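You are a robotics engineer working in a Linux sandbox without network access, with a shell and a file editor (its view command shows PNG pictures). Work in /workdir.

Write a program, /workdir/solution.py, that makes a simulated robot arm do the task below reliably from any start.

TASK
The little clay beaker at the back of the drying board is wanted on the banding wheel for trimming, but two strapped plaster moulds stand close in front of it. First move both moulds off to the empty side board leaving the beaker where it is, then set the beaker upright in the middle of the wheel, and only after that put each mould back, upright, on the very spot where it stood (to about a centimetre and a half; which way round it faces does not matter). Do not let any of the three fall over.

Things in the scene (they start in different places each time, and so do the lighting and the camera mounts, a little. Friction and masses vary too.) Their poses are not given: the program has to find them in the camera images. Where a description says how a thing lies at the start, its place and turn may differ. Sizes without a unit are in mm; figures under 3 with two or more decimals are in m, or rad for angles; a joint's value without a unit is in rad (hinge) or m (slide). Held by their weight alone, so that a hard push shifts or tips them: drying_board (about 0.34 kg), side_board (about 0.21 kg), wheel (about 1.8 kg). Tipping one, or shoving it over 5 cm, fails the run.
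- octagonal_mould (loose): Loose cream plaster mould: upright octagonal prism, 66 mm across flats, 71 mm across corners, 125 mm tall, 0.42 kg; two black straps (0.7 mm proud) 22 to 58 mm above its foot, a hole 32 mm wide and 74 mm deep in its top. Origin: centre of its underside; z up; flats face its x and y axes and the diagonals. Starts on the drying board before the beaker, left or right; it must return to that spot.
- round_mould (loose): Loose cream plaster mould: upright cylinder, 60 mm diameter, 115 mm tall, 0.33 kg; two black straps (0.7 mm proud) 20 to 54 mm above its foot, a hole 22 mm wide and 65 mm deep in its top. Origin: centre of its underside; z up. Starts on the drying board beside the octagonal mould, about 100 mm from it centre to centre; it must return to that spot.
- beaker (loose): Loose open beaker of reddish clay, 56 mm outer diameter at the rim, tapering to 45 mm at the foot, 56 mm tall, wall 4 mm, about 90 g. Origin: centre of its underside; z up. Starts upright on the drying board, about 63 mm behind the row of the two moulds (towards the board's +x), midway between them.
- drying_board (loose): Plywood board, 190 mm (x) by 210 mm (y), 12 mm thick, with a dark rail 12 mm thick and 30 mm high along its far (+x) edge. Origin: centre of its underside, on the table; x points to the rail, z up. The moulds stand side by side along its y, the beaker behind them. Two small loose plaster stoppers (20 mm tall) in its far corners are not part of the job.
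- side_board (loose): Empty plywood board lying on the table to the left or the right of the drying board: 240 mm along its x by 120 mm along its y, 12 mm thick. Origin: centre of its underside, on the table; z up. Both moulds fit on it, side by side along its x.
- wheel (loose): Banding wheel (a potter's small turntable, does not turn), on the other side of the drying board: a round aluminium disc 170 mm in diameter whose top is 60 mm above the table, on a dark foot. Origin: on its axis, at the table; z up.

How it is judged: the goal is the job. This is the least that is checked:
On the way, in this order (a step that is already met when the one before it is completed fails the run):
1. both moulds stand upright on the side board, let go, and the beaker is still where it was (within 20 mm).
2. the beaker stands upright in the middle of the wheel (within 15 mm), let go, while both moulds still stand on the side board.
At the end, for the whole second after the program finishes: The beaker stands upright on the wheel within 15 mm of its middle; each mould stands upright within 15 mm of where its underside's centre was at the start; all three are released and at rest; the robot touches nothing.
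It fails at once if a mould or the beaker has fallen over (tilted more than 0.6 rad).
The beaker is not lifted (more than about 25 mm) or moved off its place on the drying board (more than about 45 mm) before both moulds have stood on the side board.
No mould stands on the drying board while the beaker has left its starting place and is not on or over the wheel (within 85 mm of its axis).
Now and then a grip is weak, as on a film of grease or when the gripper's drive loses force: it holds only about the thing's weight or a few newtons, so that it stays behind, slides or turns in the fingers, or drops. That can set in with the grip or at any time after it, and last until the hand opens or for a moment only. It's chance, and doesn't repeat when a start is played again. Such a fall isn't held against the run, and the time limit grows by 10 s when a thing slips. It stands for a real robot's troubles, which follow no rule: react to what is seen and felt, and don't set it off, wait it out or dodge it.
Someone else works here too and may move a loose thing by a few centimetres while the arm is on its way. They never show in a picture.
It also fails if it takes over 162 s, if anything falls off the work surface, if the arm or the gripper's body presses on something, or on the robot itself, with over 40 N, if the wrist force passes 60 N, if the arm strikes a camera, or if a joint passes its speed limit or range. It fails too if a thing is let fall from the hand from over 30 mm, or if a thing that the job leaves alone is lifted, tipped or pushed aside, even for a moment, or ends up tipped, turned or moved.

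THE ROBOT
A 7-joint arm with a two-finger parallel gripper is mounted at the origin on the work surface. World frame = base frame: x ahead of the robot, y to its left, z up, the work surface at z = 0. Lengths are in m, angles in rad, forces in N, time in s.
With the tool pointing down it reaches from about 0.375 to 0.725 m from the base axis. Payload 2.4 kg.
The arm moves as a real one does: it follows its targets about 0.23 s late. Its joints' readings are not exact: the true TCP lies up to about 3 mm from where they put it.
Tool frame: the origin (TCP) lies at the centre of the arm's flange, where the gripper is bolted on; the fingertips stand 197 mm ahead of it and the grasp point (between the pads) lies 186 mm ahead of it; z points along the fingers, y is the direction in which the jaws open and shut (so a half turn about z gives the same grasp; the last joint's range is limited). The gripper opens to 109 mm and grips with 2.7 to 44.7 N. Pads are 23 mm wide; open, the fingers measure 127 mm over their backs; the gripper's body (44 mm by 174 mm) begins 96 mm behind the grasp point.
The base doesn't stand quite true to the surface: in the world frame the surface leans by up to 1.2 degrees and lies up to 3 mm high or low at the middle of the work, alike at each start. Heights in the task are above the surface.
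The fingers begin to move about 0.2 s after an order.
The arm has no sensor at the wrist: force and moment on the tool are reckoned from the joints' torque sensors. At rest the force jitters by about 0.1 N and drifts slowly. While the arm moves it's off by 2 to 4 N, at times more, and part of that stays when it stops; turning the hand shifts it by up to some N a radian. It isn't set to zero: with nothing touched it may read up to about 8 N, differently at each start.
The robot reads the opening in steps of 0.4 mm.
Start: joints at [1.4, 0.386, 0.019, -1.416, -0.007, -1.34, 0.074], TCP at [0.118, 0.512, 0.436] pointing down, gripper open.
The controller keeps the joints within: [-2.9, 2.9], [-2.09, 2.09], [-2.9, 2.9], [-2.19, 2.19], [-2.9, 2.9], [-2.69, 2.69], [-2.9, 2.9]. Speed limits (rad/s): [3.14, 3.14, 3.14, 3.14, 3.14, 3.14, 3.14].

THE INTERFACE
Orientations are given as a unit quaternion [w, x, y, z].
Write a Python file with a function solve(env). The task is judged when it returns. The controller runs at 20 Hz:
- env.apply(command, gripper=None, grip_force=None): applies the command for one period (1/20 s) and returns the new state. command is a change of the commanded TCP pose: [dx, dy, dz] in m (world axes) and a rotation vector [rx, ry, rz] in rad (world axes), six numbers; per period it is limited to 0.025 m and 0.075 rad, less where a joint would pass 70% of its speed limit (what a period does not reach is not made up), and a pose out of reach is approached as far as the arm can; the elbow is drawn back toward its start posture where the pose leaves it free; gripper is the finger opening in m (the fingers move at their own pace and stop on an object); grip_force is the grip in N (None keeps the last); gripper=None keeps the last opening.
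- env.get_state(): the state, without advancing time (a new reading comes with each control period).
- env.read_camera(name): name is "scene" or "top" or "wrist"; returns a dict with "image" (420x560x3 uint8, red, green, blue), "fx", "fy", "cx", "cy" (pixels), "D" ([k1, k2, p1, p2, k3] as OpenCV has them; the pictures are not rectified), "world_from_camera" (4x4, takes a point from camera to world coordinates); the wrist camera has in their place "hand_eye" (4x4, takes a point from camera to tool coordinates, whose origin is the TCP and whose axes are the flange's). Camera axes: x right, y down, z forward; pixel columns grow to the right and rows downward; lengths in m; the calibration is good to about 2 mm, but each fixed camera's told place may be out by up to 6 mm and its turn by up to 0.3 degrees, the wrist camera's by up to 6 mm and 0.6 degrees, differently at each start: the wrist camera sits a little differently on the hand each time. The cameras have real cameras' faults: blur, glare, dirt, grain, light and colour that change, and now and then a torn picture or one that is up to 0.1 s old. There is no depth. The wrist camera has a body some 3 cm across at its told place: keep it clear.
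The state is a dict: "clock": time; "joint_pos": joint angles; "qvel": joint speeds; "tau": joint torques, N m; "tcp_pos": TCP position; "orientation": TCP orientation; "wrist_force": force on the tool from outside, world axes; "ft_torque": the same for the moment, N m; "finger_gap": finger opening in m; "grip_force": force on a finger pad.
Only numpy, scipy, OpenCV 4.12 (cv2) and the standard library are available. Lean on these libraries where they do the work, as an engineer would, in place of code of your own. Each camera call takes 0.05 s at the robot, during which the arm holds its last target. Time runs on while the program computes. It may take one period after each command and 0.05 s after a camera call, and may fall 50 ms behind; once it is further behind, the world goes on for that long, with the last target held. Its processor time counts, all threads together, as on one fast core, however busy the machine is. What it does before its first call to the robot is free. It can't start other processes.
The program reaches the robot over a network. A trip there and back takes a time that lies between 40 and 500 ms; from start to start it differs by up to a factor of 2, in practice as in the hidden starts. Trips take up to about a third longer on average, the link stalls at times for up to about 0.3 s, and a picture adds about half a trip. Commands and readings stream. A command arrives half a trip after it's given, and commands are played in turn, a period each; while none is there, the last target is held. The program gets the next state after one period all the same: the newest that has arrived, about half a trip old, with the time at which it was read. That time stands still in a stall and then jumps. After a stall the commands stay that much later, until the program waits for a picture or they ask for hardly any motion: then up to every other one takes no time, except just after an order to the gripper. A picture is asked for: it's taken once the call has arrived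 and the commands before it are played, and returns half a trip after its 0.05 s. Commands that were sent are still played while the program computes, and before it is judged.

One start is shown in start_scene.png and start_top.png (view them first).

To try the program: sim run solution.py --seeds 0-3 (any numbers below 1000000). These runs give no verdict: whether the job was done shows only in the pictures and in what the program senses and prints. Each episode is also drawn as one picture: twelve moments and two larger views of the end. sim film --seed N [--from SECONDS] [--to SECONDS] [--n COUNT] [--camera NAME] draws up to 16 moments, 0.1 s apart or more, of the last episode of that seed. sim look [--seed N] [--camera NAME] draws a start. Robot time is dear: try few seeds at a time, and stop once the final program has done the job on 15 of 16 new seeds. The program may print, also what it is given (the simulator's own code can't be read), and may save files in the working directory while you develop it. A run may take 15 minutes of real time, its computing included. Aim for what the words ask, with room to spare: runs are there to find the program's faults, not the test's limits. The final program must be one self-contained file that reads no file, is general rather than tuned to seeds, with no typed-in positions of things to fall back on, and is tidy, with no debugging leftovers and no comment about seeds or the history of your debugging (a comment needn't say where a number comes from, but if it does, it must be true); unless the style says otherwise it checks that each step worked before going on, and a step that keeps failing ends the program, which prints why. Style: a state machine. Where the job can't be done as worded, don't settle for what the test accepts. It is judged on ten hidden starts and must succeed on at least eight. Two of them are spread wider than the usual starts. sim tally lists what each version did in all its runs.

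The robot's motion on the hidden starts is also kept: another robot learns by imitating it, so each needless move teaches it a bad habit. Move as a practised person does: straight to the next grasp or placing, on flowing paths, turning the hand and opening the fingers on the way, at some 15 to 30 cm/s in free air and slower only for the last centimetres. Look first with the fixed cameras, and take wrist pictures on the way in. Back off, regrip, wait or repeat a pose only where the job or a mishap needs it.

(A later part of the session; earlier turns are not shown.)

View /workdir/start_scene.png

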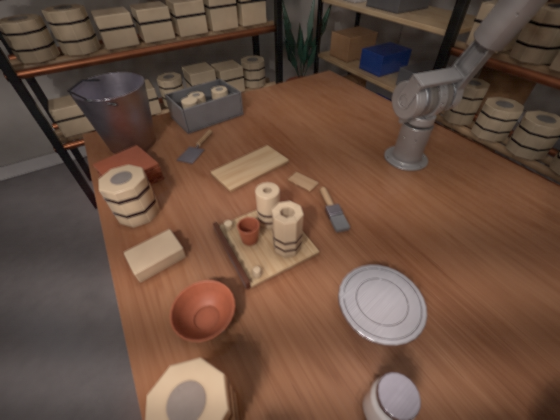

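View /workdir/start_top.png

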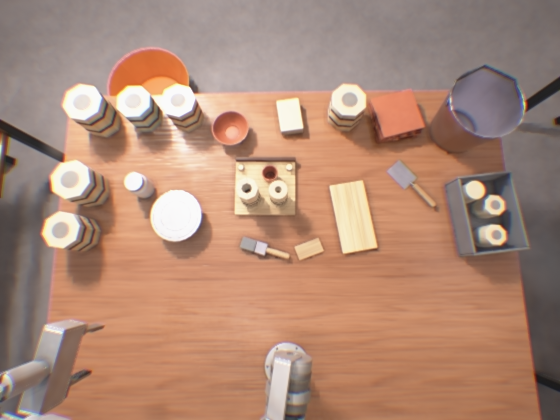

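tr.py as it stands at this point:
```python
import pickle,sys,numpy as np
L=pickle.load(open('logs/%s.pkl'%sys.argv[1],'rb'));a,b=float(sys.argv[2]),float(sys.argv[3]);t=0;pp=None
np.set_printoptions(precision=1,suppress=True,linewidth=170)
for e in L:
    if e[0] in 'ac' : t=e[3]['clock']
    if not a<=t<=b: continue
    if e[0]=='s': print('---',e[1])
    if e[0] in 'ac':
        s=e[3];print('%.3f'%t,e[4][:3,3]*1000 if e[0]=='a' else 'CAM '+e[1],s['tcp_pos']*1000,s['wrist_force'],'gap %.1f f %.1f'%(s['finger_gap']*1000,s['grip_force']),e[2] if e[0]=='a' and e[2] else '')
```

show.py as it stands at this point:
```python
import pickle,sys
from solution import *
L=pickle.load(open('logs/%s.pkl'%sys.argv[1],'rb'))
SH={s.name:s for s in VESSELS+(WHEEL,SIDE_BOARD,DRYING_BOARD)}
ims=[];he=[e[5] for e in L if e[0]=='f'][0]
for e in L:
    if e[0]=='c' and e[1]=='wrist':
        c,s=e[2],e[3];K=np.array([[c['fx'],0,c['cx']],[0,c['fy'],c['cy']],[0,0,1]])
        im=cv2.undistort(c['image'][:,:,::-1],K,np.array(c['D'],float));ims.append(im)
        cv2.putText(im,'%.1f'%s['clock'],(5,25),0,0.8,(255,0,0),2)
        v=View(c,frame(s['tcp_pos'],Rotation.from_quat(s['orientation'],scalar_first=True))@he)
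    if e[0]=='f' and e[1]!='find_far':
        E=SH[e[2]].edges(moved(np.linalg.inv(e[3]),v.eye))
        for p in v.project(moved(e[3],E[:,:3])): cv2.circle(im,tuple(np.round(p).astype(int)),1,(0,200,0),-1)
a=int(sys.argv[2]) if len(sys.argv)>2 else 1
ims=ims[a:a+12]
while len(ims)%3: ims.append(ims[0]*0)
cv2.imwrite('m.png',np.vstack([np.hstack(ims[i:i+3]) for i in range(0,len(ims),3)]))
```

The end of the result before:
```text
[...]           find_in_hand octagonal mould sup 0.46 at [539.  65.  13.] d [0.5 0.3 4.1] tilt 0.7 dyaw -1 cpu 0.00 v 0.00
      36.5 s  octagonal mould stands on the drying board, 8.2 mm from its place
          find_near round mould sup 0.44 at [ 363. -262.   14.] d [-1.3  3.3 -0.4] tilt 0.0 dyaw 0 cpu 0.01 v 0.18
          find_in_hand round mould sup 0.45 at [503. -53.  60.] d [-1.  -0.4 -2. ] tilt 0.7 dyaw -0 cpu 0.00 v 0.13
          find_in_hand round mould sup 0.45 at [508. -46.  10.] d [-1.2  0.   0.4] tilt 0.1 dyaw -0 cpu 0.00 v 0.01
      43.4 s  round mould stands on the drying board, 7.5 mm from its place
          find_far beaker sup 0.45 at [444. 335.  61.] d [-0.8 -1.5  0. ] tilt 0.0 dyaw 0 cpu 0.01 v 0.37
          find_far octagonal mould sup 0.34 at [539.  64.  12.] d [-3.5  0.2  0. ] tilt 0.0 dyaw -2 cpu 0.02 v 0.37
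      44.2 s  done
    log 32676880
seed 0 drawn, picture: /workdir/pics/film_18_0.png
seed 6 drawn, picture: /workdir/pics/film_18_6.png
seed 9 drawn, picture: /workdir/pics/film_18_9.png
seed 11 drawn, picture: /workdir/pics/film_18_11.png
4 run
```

```bash
cd /workdir; python3 tr.py 34655770 4.3 11.8; python3 show.py 34655770; python3 tr.py 32676880 18.3 22.5 ; python3 tr.py 32676880 33.6 36.6 | tail -30
```

View /workdir/m.png

```text
4.325 [644.3 131.  353.3] [643.8 130.7 357.6] [-0.7  1.6  1.4] gap 95.8 f 0.0 
4.375 [643.9 131.6 351.7] [643.9 130.7 356.5] [-0.3  1.9  0.8] gap 95.8 f 0.0 
4.417 [643.2 132.6 348.3] [644.  130.8 355.8] [-0.5  1.3  0.8] gap 95.8 f 0.0 
4.475 [642.5 133.7 343.2] [643.9 130.9 354.9] [-0.5  0.3  0.4] gap 95.8 f 0.0 
4.517 [641.8 134.7 336.5] [643.9 131.1 354. ] [-0.3  0.5  1.5] gap 95.8 f 0.0 
4.575 [641.4 135.4 328.7] [643.6 131.5 351.9] [-0.5  0.7  2.7] gap 95.8 f 0.0 
4.617 [641.2 135.7 320.2] [643.3 132.  349.7] [-0.7  1.3  1. ] gap 95.8 f 0.0 
4.675 [641.1 135.8 311.8] [642.7 132.8 345.7] [-0.1  1.9  2.3] gap 95.8 f 0.0 
4.725 [641.1 135.8 303.4] [642.2 133.5 341. ] [-0.5  2.5  1.4] gap 95.8 f 0.0 
4.750 [641.1 135.8 295.6] [642.  133.8 338.2] [-2.   1.3  2.6] gap 95.8 f 0.0 
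4.825 [641.1 135.8 288.8] [641.4 134.9 328.4] [-0.5  3.5  0.7] gap 95.8 f 0.0 
4.875 [641.1 135.8 283.8] [641.1 135.7 321.1] [-1.3  2.8  1.3] gap 95.8 f 0.0 {'gripper': 0.0, 'grip_force': 20.0}
4.925 [641.1 135.8 280.4] [640.8 136.4 313.6] [-0.   1.2  1.2] gap 95.8 f 0.0 
4.975 [641.1 135.8 278.8] [640.5 137.2 306.4] [-1.8  0.7  1.5] gap 95.8 f 0.0 
--- grip
5.025 [641.1 135.8 278.2] [640.3 137.9 299.8] [-0.8  2.9  2.3] gap 95.8 f 0.0 
5.075 [641.1 135.8 278.2] [640.1 138.5 294. ] [-1.7  2.3  0.7] gap 95.8 f 0.0 
5.125 [641.1 135.8 278.2] [640.1 138.3 289.3] [-0.3  1.9  0.4] gap 95.8 f 0.0 
5.175 [641.1 135.8 278.2] [640.3 137.6 285.8] [0.  2.  0.4] gap 93.5 f 0.0 
5.225 [641.1 135.8 278.2] [640.3 137.1 283.3] [-1.9  2.2  1.3] gap 88.1 f 0.0 
5.267 [641.1 135.8 278.2] [640.4 136.7 281.8] [-1.3  2.5  1.5] gap 82.3 f 0.0 
5.325 [641.1 135.8 278.2] [641.8 135.6 281.2] [1.6 3.3 3.1] gap 74.1 f 1.2 
5.375 [641.1 135.8 278.2] [642.8 134.3 281.6] [3.4 3.5 7.2] gap 66.7 f 2.8 
5.425 [641.1 135.8 278.2] [643.3 132.8 281.5] [ 4.1  5.9 12.9] gap 66.0 f 20.0 
--- carry
5.458 [643.3 132.8 281.5] [643.3 132.5 281.5] [ 3.4  5.4 14. ] gap 66.0 f 20.0 
5.517 [643.3 132.8 282.1] [643.3 133.3 281.5] [ 2.8  4.2 13.9] gap 66.0 f 20.0 
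5.575 [643.3 132.8 283.9] [643.2 134.1 281.5] [ 3.2  1.2 12.5] gap 66.0 f 20.0 
5.625 [643.3 132.8 287.5] [643.3 133.9 281.5] [ 3.3  2.  13.3] gap 66.0 f 20.0 
5.667 [643.3 132.8 292.8] [643.4 133.6 281.4] [ 3.4  2.9 15. ] gap 66.0 f 20.0 
5.725 [643.3 132.8 300. ] [643.5 133.4 281.5] [ 3.6  3.5 12.4] gap 66.0 f 20.0 
5.775 [643.3 132.8 308.9] [643.4 133.4 281.6] [4.3 3.2 7.4] gap 66.0 f 20.0 
5.825 [643.  133.3 319. ] [643.  133.2 281.6] [ 4.4  2.  -0.1] gap 66.0 f 20.0 
5.875 [642.2 134.9 329.2] [640.7 132.8 281.5] [ 0.5  5.1 -5.4] gap 66.0 f 20.0 
5.925 [640.7 138.  338.1] [638.9 132.7 283.8] [-2.9  0.5 -6.4] gap 66.0 f 20.0 
5.967 [638.4 142.7 345.2] [639.2 133.3 288.5] [-1.2  3.6 -8.6] gap 66.0 f 20.0 
6.017 [635.3 148.9 350.6] [640.  134.1 296.9] [-1.6  2.5 -5.8] gap 66.0 f 20.0 
6.075 [631.5 156.7 354.2] [640.4 135.1 307.3] [ 0.2  2.  -4.3] gap 66.0 f 20.0 
6.108 [626.9 166.1 355.9] [639.9 135.6 313. ] [-1.8  1.9 -5.5] gap 66.0 f 20.0 
6.167 [621.5 177.  356.5] [638.5 137.9 322.1] [ 0.8  0.2 -5.4] gap 66.0 f 20.0 
6.217 [615.7 189.  356.5] [636.7 141.7 329.2] [ 0.6  1.9 -5. ] gap 66.0 f 20.0 
6.267 [609.5 201.5 356.5] [634.1 147.3 335.6] [-0.3 -0.4 -4.6] gap 66.0 f 20.0 
6.308 [603.4 214.  356.5] [631.4 153.3 340. ] [ 0.6  0.8 -5.4] gap 66.0 f 20.0 
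6.350 [597.3 226.5 356.5] [628.3 160.4 343.6] [-0.6  0.5 -4.9] gap 66.0 f 20.0 
6.417 [591.1 238.9 356.5] [622.6 173.8 348.3] [-1.2 -0.9 -3.3] gap 66.0 f 20.0 
6.475 [585.  251.4 356.5] [617.1 186.8 350.5] [ 0.   1.8 -4.7] gap 66.0 f 20.0 
6.517 [578.9 263.9 356.5] [612.3 196.3 351.3] [-2.1  0.9 -4.9] gap 66.0 f 20.0 
6.550 [572.7 276.4 356.5] [608.4 204.2 351.8] [-0.2  1.8 -4.1] gap 66.0 f 20.0 
6.600 [566.6 288.9 356.5] [602.5 216.1 352.2] [ 1.   1.1 -4.7] gap 66.0 f 20.0 
6.675 [560.5 301.4 356.5] [593.6 234.4 352.7] [-0.5  0.5 -5.1] gap 66.0 f 20.0 
6.717 [554.3 313.9 356.5] [588.6 244.7 352.8] [ 1.1  1.7 -5.4] gap 66.0 f 20.0 
6.775 [548.2 326.4 356.5] [581.6 259.3 353. ] [-0.8  0.9 -4.2] gap 66.0 f 20.0 
6.825 [542.1 338.9 356.5] [575.6 271.9 353. ] [-0.2  0.3 -5.5] gap 66.0 f 20.0 
6.875 [535.9 351.4 356.5] [569.4 284.7 353.1] [ 0.2  1.1 -3.3] gap 66.0 f 20.0 
6.925 [530.1 363.3 356.3] [563.  297.5 353. ] [ 1.2  1.3 -4.5] gap 66.0 f 20.0 
6.975 [524.7 374.3 355.5] [556.1 310.2 353. ] [ 0.1  1.1 -4.1] gap 66.0 f 20.0 
7.017 [520.1 383.6 353.9] [550.2 320.7 353.2] [-1.   1.4 -4.5] gap 66.0 f 20.0 
7.058 [516.3 391.4 351.6] [544.3 331.4 354. ] [-0.1  1.1 -4.8] gap 66.0 f 20.0 
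7.117 [513.2 397.7 348.4] [536.6 345.8 354.7] [-0.5  1.8 -4.5] gap 66.0 f 20.0 
7.167 [510.9 402.4 344.5] [530.8 357.2 354.5] [-0.9  0.8 -4.3] gap 66.0 f 20.0 
7.225 [509.4 405.5 339.8] [524.7 369.7 353.5] [-0.7  2.6 -4.6] gap 66.0 f 20.0 
7.250 [508.6 407.  334.9] [522.3 374.7 352.9] [-0.1  2.7 -3.5] gap 66.0 f 20.0 
7.325 [508.3 407.6 330.2] [515.5 387.7 350. ] [-1.1  2.4 -3.5] gap 66.0 f 20.0 
7.367 [508.3 407.6 326.3] [512.6 393.5 347.6] [-1.5  1.3 -3.7] gap 66.0 f 20.0 
7.417 [508.3 407.6 323.1] [510.3 399.  344.1] [-0.1  2.3 -5. ] gap 66.0 f 20.0 
--- line_up
7.650 CAM wrist [506.6 409.  325.8] [ 0.2  2.5 -3.3] gap 66.0 f 20.0 
--- set_down
7.758 [508.3 407.6 320.8] [506.3 409.7 320.9] [-0.1  2.7 -4.1] gap 66.0 f 20.0 
7.808 [508.2 407.3 320.8] [506.2 409.8 319.8] [-0.4  2.9 -3.9] gap 66.0 f 20.0 
7.867 [507.8 406.4 320.8] [506.1 410.  318.9] [-0.8  3.2 -3.3] gap 66.0 f 20.0 
7.917 [506.9 404.6 320.8] [506.  410.  318.4] [-0.8  2.9 -3.5] gap 66.0 f 20.0 
7.958 [505.7 401.9 321.9] [506.  409.9 318. ] [-1.   3.1 -2.4] gap 66.0 f 20.0 
8.008 [504.3 398.9 322.7] [505.9 409.7 317. ] [-0.2  2.2 -2.3] gap 66.0 f 20.0 
8.067 [503.1 396.2 323.3] [505.4 409.2 315.2] [-1.3  2.4 -4. ] gap 66.0 f 20.0 
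8.117 [502.2 394.4 322.8] [504.1 408.4 314.6] [-1.3  2.  -4. ] gap 66.0 f 20.0 
8.167 [501.8 393.5 322.7] [502.9 406.9 315.2] [-1.1  1.7 -4.3] gap 66.0 f 20.0 
8.208 [501.7 393.2 322.7] [502.  405.2 315.9] [-1.   2.1 -3.7] gap 66.0 f 20.0 
8.267 [501.7 393.2 322.7] [501.1 403.  316.6] [-0.3  3.  -5.4] gap 66.0 f 20.0 
8.308 [501.7 393.2 322.7] [500.5 401.5 316.9] [-0.4  3.  -5.7] gap 66.0 f 20.0 
8.358 [501.7 393.2 322.7] [499.9 400.  317.1] [-1.3  3.  -4.9] gap 66.0 f 20.0 
8.408 [501.7 393.2 322.7] [499.5 398.9 317.5] [-1.   3.  -4.9] gap 66.0 f 20.0 
8.458 [501.7 393.2 322.7] [499.2 398.  317.8] [-2.   2.8 -5. ] gap 66.0 f 20.0 
8.517 [501.7 393.2 322.7] [499.1 397.3 318.2] [-1.2  3.1 -4.2] gap 66.0 f 20.0 
8.558 [501.7 393.2 322.7] [499.  397.  318.4] [-1.2  3.1 -4.2] gap 66.0 f 20.0 
8.617 [501.7 393.2 322.2] [499.  396.6 318.6] [-1.3  3.6 -4.1] gap 66.0 f 20.0 
8.667 [501.7 393.2 321.7] [499.  396.3 318.7] [-1.8  3.7 -4.8] gap 66.0 f 20.0 
8.708 [501.7 393.2 321.2] [499.  396.2 318.8] [-1.4  3.7 -4.2] gap 66.0 f 20.0 
8.750 [501.7 393.2 320.7] [499.  396.1 318.8] [-1.4  3.6 -4.2] gap 66.0 f 20.0 
8.808 [501.7 393.2 320.2] [499.1 395.9 318.7] [-1.9  3.4 -4.3] gap 66.0 f 20.0 
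8.858 [501.7 393.2 319.7] [499.1 395.8 318.5] [-1.8  3.  -4.2] gap 66.0 f 20.0 
8.917 [501.7 393.2 319.2] [499.1 395.8 318.2] [-1.7  2.9 -4.1] gap 66.0 f 20.0 
8.958 [501.7 393.2 318.7] [499.1 395.7 318. ] [-1.6  3.3 -4. ] gap 66.0 f 20.0 
8.992 [501.7 393.2 318.2] [499.1 395.7 317.9] [-1.2  3.7 -3.9] gap 66.0 f 20.0 
9.067 [501.7 393.2 317.7] [499.1 395.6 317.5] [-0.8  3.7 -4.1] gap 66.0 f 20.0 
9.117 [501.7 393.2 317.2] [499.1 395.6 317.3] [-0.6  3.3 -4.5] gap 66.0 f 20.0 
9.150 [501.7 393.2 316.7] [499.1 395.6 317.1] [-1.1  3.  -4.1] gap 66.0 f 20.0 
9.217 [501.7 393.2 316.2] [499.  395.5 316.8] [-1.1  2.1 -4.8] gap 66.0 f 20.0 
9.267 [501.7 393.2 315.7] [499.  395.5 316.6] [-0.7  1.4 -4.2] gap 66.0 f 20.0 
9.308 [501.7 393.2 315.2] [499.  395.5 316.4] [-0.6  1.4 -4. ] gap 66.0 f 20.0 
9.358 [501.7 393.2 314.7] [499.  395.5 316.1] [-0.5  0.8 -4.1] gap 66.0 f 20.0 
9.417 [501.7 393.2 314.2] [499.  395.6 315.3] [ 0.1  0.6 -4.1] gap 66.0 f 20.0 
9.467 [501.7 393.2 313.7] [498.9 395.7 314.4] [-0.4  0.4 -4. ] gap 66.0 f 20.0 
9.508 [501.7 393.2 313.2] [498.9 395.7 313.7] [-0.3  0.9 -3.7] gap 66.0 f 20.0 
9.550 [501.7 393.2 312.7] [498.9 395.8 313.1] [ 0.3  1.5 -2.4] gap 66.0 f 20.0 
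9.608 [501.7 393.2 312.2] [498.9 395.9 312.2] [ 0.3  1.8 -2.4] gap 66.0 f 20.0 
9.642 [501.7 393.2 311.7] [498.9 395.9 311.7] [ 0.5  1.6 -3. ] gap 66.0 f 20.0 
9.717 [501.7 393.2 311.2] [498.9 396.  310.8] [-0.1  2.1 -3.4] gap 66.0 f 20.0 
9.767 [501.7 393.2 310.7] [499.  396.  310.2] [-0.1  1.9 -3.4] gap 66.0 f 20.0 
--- release
9.808 [501.7 393.2 310.7] [499.  396.  309.7] [-0.4  2.4 -3.3] gap 66.0 f 20.0 {'gripper': 0.096}
9.867 [501.7 393.2 310.7] [499.  396.  309.1] [-0.8  2.7 -3.6] gap 66.0 f 20.0 
9.908 [501.7 393.2 310.7] [499.  396.  308.6] [-1.2  2.8 -3.6] gap 66.0 f 20.0 
9.958 [501.7 393.2 310.7] [499.  396.  308.2] [-1.2  3.1 -3.6] gap 66.0 f 20.0 
10.017 [501.7 393.2 310.7] [499.  396.  307.8] [-0.6  3.9 -3.6] gap 66.0 f 20.0 
10.058 [501.7 393.2 310.7] [499.  395.9 307.6] [-1.   4.4 -3.5] gap 66.0 f 20.0 
10.117 [501.7 393.2 310.7] [499.3 395.9 307.9] [-1.1  3.7  2.6] gap 68.3 f 0.0 
10.167 [501.7 393.2 310.7] [499.3 395.9 307.6] [-1.6  2.9  1.3] gap 73.7 f 0.0 
10.375 CAM wrist [499.3 395.9 307.8] [-1.1  2.4  2.2] gap 95.1 f 0.0 
10.650 CAM wrist [499.2 396.  307.7] [-1.4  2.4  2. ] gap 95.8 f 0.0 
--- approach
10.683 [501.7 393.2 310.7] [499.2 396.  307.8] [-1.9  2.6  2.2] gap 95.8 f 0.0 
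10.750 [501.7 393.2 311.2] [499.2 396.  307.7] [-2.3  2.4  2.2] gap 95.8 f 0.0 
10.783 [501.7 393.2 312.7] [499.2 396.  307.7] [-2.2  2.6  2.3] gap 95.8 f 0.0 
10.842 [501.7 393.2 315.8] [499.2 396.  307.7] [-1.7  2.6  2.2] gap 95.8 f 0.0 
10.892 [501.9 393.5 320.5] [499.1 396.  307.7] [-1.7  2.5  1.9] gap 95.8 f 0.0 
10.942 [502.5 394.5 325.6] [499.  395.9 307.6] [-2.1  2.2  1.7] gap 95.8 f 0.0 {'gripper': 0.096, 'grip_force': 20.0}
11.000 [503.8 396.3 330.3] [498.6 395.6 307.7] [-0.8  2.4  0.9] gap 95.8 f 0.0 
11.033 [505.7 399.1 333.4] [498.6 395.6 308.3] [-1.3  2.1  1. ] gap 95.8 f 0.0 
11.100 [507.8 402.2 334.9] [499.  396.2 311.4] [-1.1  1.7 -1.1] gap 95.8 f 0.0 
11.133 [509.7 405.  335.5] [499.4 396.8 313.8] [-0.6  1.9 -1.1] gap 95.8 f 0.0 
11.192 [511.  406.8 335.5] [500.3 398.1 319.4] [ 1.1  1.7 -0.4] gap 95.8 f 0.0 
11.250 [511.6 407.7 335.5] [501.6 400.  324.4] [0.2 2.6 0.4] gap 95.8 f 0.0 
11.292 [511.8 408.  335.5] [502.8 401.7 326.8] [-0.4  1.6  0.4] gap 95.8 f 0.0 
11.350 [511.8 408.  335.5] [504.3 404.1 329. ] [-0.2  1.4  0.1] gap 95.8 f 0.0 
11.392 [511.8 408.  335.5] [505.3 405.6 329.9] [-1.3  2.2 -0.5] gap 95.8 f 0.0 
--- aim
11.625 CAM wrist [508.7 410.1 332. ] [-0.1  1.7 -1.4] gap 95.8 f 0.0 
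--- approach
11.675 [511.8 408.  335.5] [508.8 410.3 332. ] [ 0.   1.2 -0.4] gap 95.8 f 0.0 
11.708 [511.8 408.  336.1] [508.9 410.4 332.1] [-0.1  1.7  0.2] gap 95.8 f 0.0 
11.775 [512.  407.5 337.9] [509.1 410.6 332.1] [0.2 2.2 0.2] gap 95.8 f 0.0 
18.342 [587.6  -8.5 270.3] [587.3  -5.8 286.1] [ 6.  -4.5 -2.6] gap 86.1 f 0.0 
18.375 [587.6  -8.5 263.2] [587.3  -6.3 284.5] [ 5.7 -2.9 -1.1] gap 86.1 f 0.0 
18.375 [587.6  -8.5 255.7] [587.3  -6.3 284.5] [ 5.7 -2.9 -1.1] gap 86.1 f 0.0 
18.492 [587.6  -8.5 248.6] [587.4  -7.8 275.5] [ 6.6 -2.1 -1. ] gap 86.1 f 0.0 
18.542 [587.6  -8.5 242.5] [587.4  -8.2 270.3] [ 6.6 -1.7 -1.4] gap 86.1 f 0.0 
18.592 [587.6  -8.5 238. ] [587.3  -8.5 265.6] [ 6.1 -2.6 -2.3] gap 86.1 f 0.0 {'gripper': 0.0, 'grip_force': 12.0}
18.642 [587.6  -8.5 234.9] [587.2  -8.8 261.1] [ 5.4 -2.1 -2. ] gap 86.1 f 0.0 
18.692 [587.6  -8.5 233.4] [587.3  -9.1 256.2] [ 5.4 -2.7 -1.9] gap 86.1 f 0.0 
--- grip
18.742 [587.6  -8.5 232.9] [587.3  -9.2 251.2] [ 4.9 -2.7 -2.6] gap 86.1 f 0.0 
18.775 [587.6  -8.5 232.9] [587.3  -9.3 248. ] [ 6.6 -1.9 -2.9] gap 86.1 f 0.0 
18.842 [587.6  -8.5 232.9] [587.2  -9.3 242.5] [ 6.1 -3.2 -2.5] gap 86.1 f 0.0 
18.892 [587.6  -8.5 232.9] [587.2  -9.3 239.5] [ 7.8 -4.4 -1.9] gap 84.2 f 0.0 
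18.933 [587.6  -8.5 232.9] [587.2  -9.3 237.6] [ 7.3 -3.6 -2.3] gap 79.9 f 0.0 
18.992 [587.6  -8.5 232.9] [587.2  -9.2 235.8] [ 6.3 -3.7 -2.9] gap 72.6 f 0.0 
19.042 [587.6  -8.5 232.9] [587.2  -9.1 234.8] [ 7.  -4.  -2.3] gap 65.2 f 0.0 
19.083 [587.6  -8.5 232.9] [587.2  -8.9 234.3] [ 6.8 -2.8 -1.6] gap 59.4 f 0.2 
19.142 [587.6  -8.5 232.9] [587.2  -8.5 234. ] [ 6.5 -3.1 -0.2] gap 53.2 f 12.0 
--- carry
19.192 [587.6  -8.5 232.9] [587.3  -8.3 233.9] [ 6.  -2.8  2.5] gap 53.2 f 12.0 
19.242 [587.6  -8.5 233.5] [587.3  -8.4 233.9] [ 5.4 -2.   6.4] gap 53.2 f 12.0 
19.283 [587.6  -8.5 235.3] [587.4  -8.4 233.8] [ 4.8 -1.9  8.8] gap 53.2 f 12.0 
19.333 [587.6  -8.5 238.8] [587.6  -8.4 232.8] [ 4.9 -3.6 -3. ] gap 53.5 f 5.3 
19.392 [587.6  -8.5 244.1] [587.5  -8.5 232.4] [ 5.2 -3.5 -2.4] gap 53.5 f 3.2 
19.425 [587.4  -8.  251.1] [587.4  -8.5 232.1] [ 6.  -3.1 -3.4] gap 53.5 f 3.1 
19.475 [586.7  -6.3 260. ] [587.3  -8.5 232.2] [ 6.6 -2.7 -3.1] gap 53.5 f 3.0 
19.542 [585.4  -3.  269.9] [586.5  -8.7 233.8] [ 8.2 -2.  -3.7] gap 53.5 f 3.0 
19.592 [583.4   1.9 280.5] [586.   -9.  236.9] [ 6.7 -1.1 -5. ] gap 53.5 f 3.0 
19.642 [580.7   8.4 291.1] [585.7  -9.3 241.9] [ 5.5 -1.8 -5. ] gap 53.9 f 3.0 
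19.692 [577.3  16.6 301.7] [585.6  -9.6 248.6] [ 6.2 -3.8 -4.3] gap 54.3 f 3.0 
19.742 [573.3  26.4 311.7] [585.3  -9.  256.8] [ 6.  -3.4 -5.3] gap 54.3 f 3.0 
19.775 [568.6  37.9 320.5] [584.7  -7.1 262.7] [ 6.3 -3.9 -4.4] gap 54.3 f 3.0 
19.842 [563.4  50.4 327.6] [582.6  -1.5 275.1] [ 5.8 -3.1 -4.8] gap 36.5 f 0.0 
19.892 [558.   63.5 332.9] [580.4   4.4 284.6] [ 6.7 -3.7 -3.7] gap 22.1 f 0.0 
19.942 [554.   73.3 336.8] [577.6  11.8 294.2] [ 5.8 -3.5 -3.8] gap 8.5 f 0.0 
19.992 [551.3  79.8 339.5] [574.3  20.7 303.4] [ 7.3 -3.3 -3.2] gap 3.1 f 0.0 
--- recover
20.042 [549.9  83.1 340.8] [570.6  30.8 312. ] [ 5.6 -2.3 -2.9] gap 1.2 f 0.0 {'gripper': 0.086}
20.092 [549.9  83.1 340.8] [567.   41.6 319.8] [ 6.8 -3.4 -3.3] gap 0.4 f 0.0 
20.142 [549.9  83.1 341.4] [563.2  52.5 326.2] [ 6.7 -3.  -4.1] gap 0.4 f 0.0 
20.192 [549.9  83.1 343.3] [559.5  63.3 331. ] [ 6.2 -1.5 -3.1] gap 0.4 f 0.0 
20.225 [549.9  83.1 346.9] [557.4  68.2 333.4] [ 5.5 -3.4 -4.1] gap 0.4 f 0.0 
20.292 [549.9  83.1 352.5] [554.1  73.9 336.8] [ 5.6 -3.5 -3.6] gap 0.4 f 0.0 
20.333 [549.9  83.1 359.8] [552.8  76.3 338.4] [ 7.  -3.4 -3.4] gap 1.6 f 0.0 
20.383 [549.9  83.1 369. ] [551.7  78.4 340.3] [ 6.8 -4.8 -4.3] gap 6.6 f 0.0 
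20.442 [549.9  83.1 378.8] [550.5  79.8 342.7] [ 7.8 -3.5 -5. ] gap 14.0 f 0.0 
20.492 [549.9  83.1 388. ] [549.7  80.5 346.3] [ 6.9 -3.1 -5.7] gap 21.3 f 0.0 
20.542 [549.9  83.1 395.4] [549.2  81.  351.6] [ 6.1 -2.7 -5.1] gap 28.3 f 0.0 
20.592 [549.9  83.1 400.9] [549.4  81.7 358.3] [ 6.2 -1.9 -5.3] gap 35.7 f 0.0 
20.642 [549.9  83.1 404.5] [549.5  82.4 365.7] [ 7.1 -3.5 -5.8] gap 43.1 f 0.0 
20.692 [549.9  83.1 406.4] [549.7  83.1 373.4] [ 5.7 -2.5 -4.5] gap 50.4 f 0.0 
20.742 [549.9  83.1 407. ] [549.8  83.3 380.8] [ 5.6 -3.  -3. ] gap 57.8 f 0.0 
20.792 [549.9  83.1 407. ] [549.7  83.4 387.4] [ 6.1 -2.6 -3.5] gap 65.2 f 0.0 
20.842 [549.9  83.1 407. ] [549.6  83.5 392.9] [ 5.9 -3.9 -4.3] gap 72.6 f 0.0 
20.892 [549.9  83.1 407. ] [549.5  83.5 397.2] [ 5.2 -2.7 -4.9] gap 79.9 f 0.0 
21.075 CAM top [549.4  83.1 404.5] [ 6.  -2.5 -3.9] gap 85.7 f 0.0 
21.217 CAM scene [549.5  82.9 406. ] [ 6.  -2.3 -3.2] gap 86.1 f 0.0 
21.342 CAM wrist [549.5  82.8 406.5] [ 5.4 -1.8 -3.3] gap 86.1 f 0.0 
--- approach
21.533 [549.9  83.1 407. ] [549.5  82.8 406.7] [ 5.6 -1.3 -3.7] gap 86.1 f 0.0 {'gripper': 0.086, 'grip_force': 12.0}
21.583 [550.1  82.6 406.5] [549.5  82.8 406.8] [ 5.7 -1.5 -4. ] gap 86.1 f 0.0 
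21.625 [550.7  81.  405.1] [549.5  82.8 406.8] [ 5.7 -1.6 -4. ] gap 86.1 f 0.0 
21.683 [551.8  77.9 402.4] [549.5  82.6 406.8] [ 5.9 -1.4 -4.2] gap 86.1 f 0.0 
21.733 [553.6  73.1 398.4] [549.7  82.2 406.8] [ 5.9 -0.7 -4.1] gap 86.1 f 0.0 
21.783 [555.8  66.8 393. ] [550.   81.1 406.7] [ 6.4 -0.1 -3.5] gap 86.1 f 0.0 
21.833 [558.7  58.9 386.3] [550.6  79.1 406.3] [ 4.9 -1.  -1.4] gap 86.1 f 0.0 
21.875 [562.1  49.5 378.4] [551.7  76.7 404.4] [ 4.8 -2.5 -1.5] gap 86.1 f 0.0 
21.933 [566.1  38.5 369.6] [553.7  71.9 399.7] [ 5.  -0.9 -1.1] gap 86.1 f 0.0 
21.975 [570.3  26.9 360.1] [555.6  67.3 395.2] [ 4.3 -1.6 -1.4] gap 86.1 f 0.0 
22.033 [574.3  15.9 350.5] [558.8  59.  387.6] [ 4.9 -0.2 -1.3] gap 86.1 f 0.0 
22.083 [577.8   6.4 340.9] [562.1  50.3 380.1] [ 6.  -1.6 -2.5] gap 86.1 f 0.0 
22.133 [580.6  -1.5 331.7] [565.7  40.8 372. ] [ 5.2 -2.3 -3.6] gap 86.1 f 0.0 
22.150 [582.9  -7.8 323.1] [566.9  37.5 369.2] [ 6.  -1.4 -1.9] gap 86.1 f 0.0 
22.150 [584.6 -12.5 315. ] [566.9  37.5 369.2] [ 6.  -1.4 -1.9] gap 86.1 f 0.0 
22.150 [585.8 -15.7 307.4] [566.9  37.5 369.2] [ 6.  -1.4 -1.9] gap 86.1 f 0.0 
22.150 [586.3 -17.2 300.9] [566.9  37.5 369.2] [ 6.  -1.4 -1.9] gap 86.1 f 0.0 
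22.383 [586.5 -17.8 295.5] [579.4  -2.6 334.1] [ 6.7 -2.8 -2.8] gap 86.1 f 0.0 
22.433 [586.5 -17.8 291.4] [580.4  -4.5 330.4] [ 6.4 -1.6 -2.7] gap 86.1 f 0.0 
22.483 [586.5 -17.8 288.1] [581.3  -6.2 327.6] [ 4.9 -2.7 -2. ] gap 86.1 f 0.0 
--- aim
35.117 [540.2  61.6 320.6] [541.5  65.  325.1] [ 6.3 -5.6 -7.8] gap 66.0 f 20.0 
35.167 [540.2  61.6 319.9] [541.6  65.4 322.6] [ 5.2 -5.4 -7.4] gap 66.0 f 20.0 
35.217 [540.2  61.6 317.9] [541.7  65.7 320.9] [ 5.  -5.8 -7.3] gap 66.0 f 20.0 
35.258 [540.2  61.6 313.9] [541.7  65.8 319.8] [ 5.5 -6.5 -6.3] gap 66.0 f 20.0 
35.317 [540.2  61.6 307.7] [541.8  66.  318.3] [ 5.  -5.4 -6.2] gap 66.0 f 20.0 
35.367 [540.2  61.6 300.4] [541.8  66.1 316.3] [ 6.6 -6.4 -6.4] gap 66.0 f 20.0 
35.417 [540.2  61.6 293.3] [541.9  66.  313.3] [ 5.4 -7.2 -6.5] gap 66.0 f 20.0 
35.467 [540.2  61.6 288. ] [541.9  66.  309.1] [ 5.5 -5.8 -5.7] gap 66.0 f 20.0 
35.517 [540.2  61.6 284.6] [541.9  66.  304.1] [ 6.7 -6.2 -6.9] gap 66.0 f 20.0 
35.567 [540.2  61.6 282.6] [541.9  66.  298.7] [ 5.5 -6.6 -6.8] gap 66.0 f 20.0 
35.608 [540.2  61.6 281.5] [541.8  66.  294.4] [ 5.9 -5.9 -7.3] gap 66.0 f 20.0 
35.667 [540.2  61.6 280.8] [541.7  66.  289.3] [ 7.  -5.5 -7. ] gap 66.0 f 20.0 
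35.717 [540.2  61.6 280.6] [541.7  66.  285.9] [ 4.5 -5.1 -5.9] gap 66.0 f 20.0 
35.767 [540.2  61.6 280.6] [541.7  66.  283.3] [ 5.3 -6.7 -7. ] gap 66.0 f 20.0 
35.817 [540.2  61.6 280.6] [541.8  66.  281.8] [ 3.8 -5.4 -1.1] gap 66.0 f 20.0 
35.867 [540.2  61.6 280.6] [541.7  66.  281.8] [ 2.8 -5.5  4.8] gap 66.0 f 20.0 
35.908 [540.2  61.6 280.6] [541.7  66.  281.8] [ 1.2 -5.6  8.6] gap 66.0 f 20.0 
--- release
35.967 [540.2  61.6 281.3] [541.6  66.  281.7] [ 0.5 -5.4 11.7] gap 66.0 f 20.0 {'gripper': 0.096}
36.017 [540.2  61.6 281.3] [541.6  66.  281.7] [-0.  -5.4 13.2] gap 66.0 f 20.0 
36.058 [540.2  61.6 281.3] [541.6  66.  281.7] [ 0.  -5.3 13.6] gap 66.0 f 20.0 
36.100 [540.2  61.6 281.3] [541.6  66.  281.7] [-0.1 -5.4 13.8] gap 66.0 f 20.0 
36.167 [540.2  61.6 281.3] [541.6  66.  281.7] [ 0.2 -5.4 13.8] gap 66.0 f 20.0 
36.217 [540.2  61.6 281.3] [542.2  66.  280.9] [ 5.9 -5.5 -2. ] gap 67.5 f 0.0 
36.267 [540.2  61.6 281.3] [542.3  65.9 279.8] [ 5.2 -5.3 -3.7] gap 72.9 f 0.0 
36.317 [540.2  61.6 281.3] [541.7  65.7 279.2] [ 6.  -4.3 -3.2] gap 79.5 f 0.0 
36.458 CAM wrist [541.6  65.8 278.5] [ 5.1 -5.  -2.9] gap 94.7 f 0.0 
--- approach
36.508 [540.2  61.6 281.3] [541.6  65.8 278.4] [ 5.2 -5.  -3.1] gap 95.4 f 0.0 
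36.558 [540.2  61.6 281.9] [541.6  65.8 278.3] [ 5.5 -5.1 -2.9] gap 95.8 f 0.0
```

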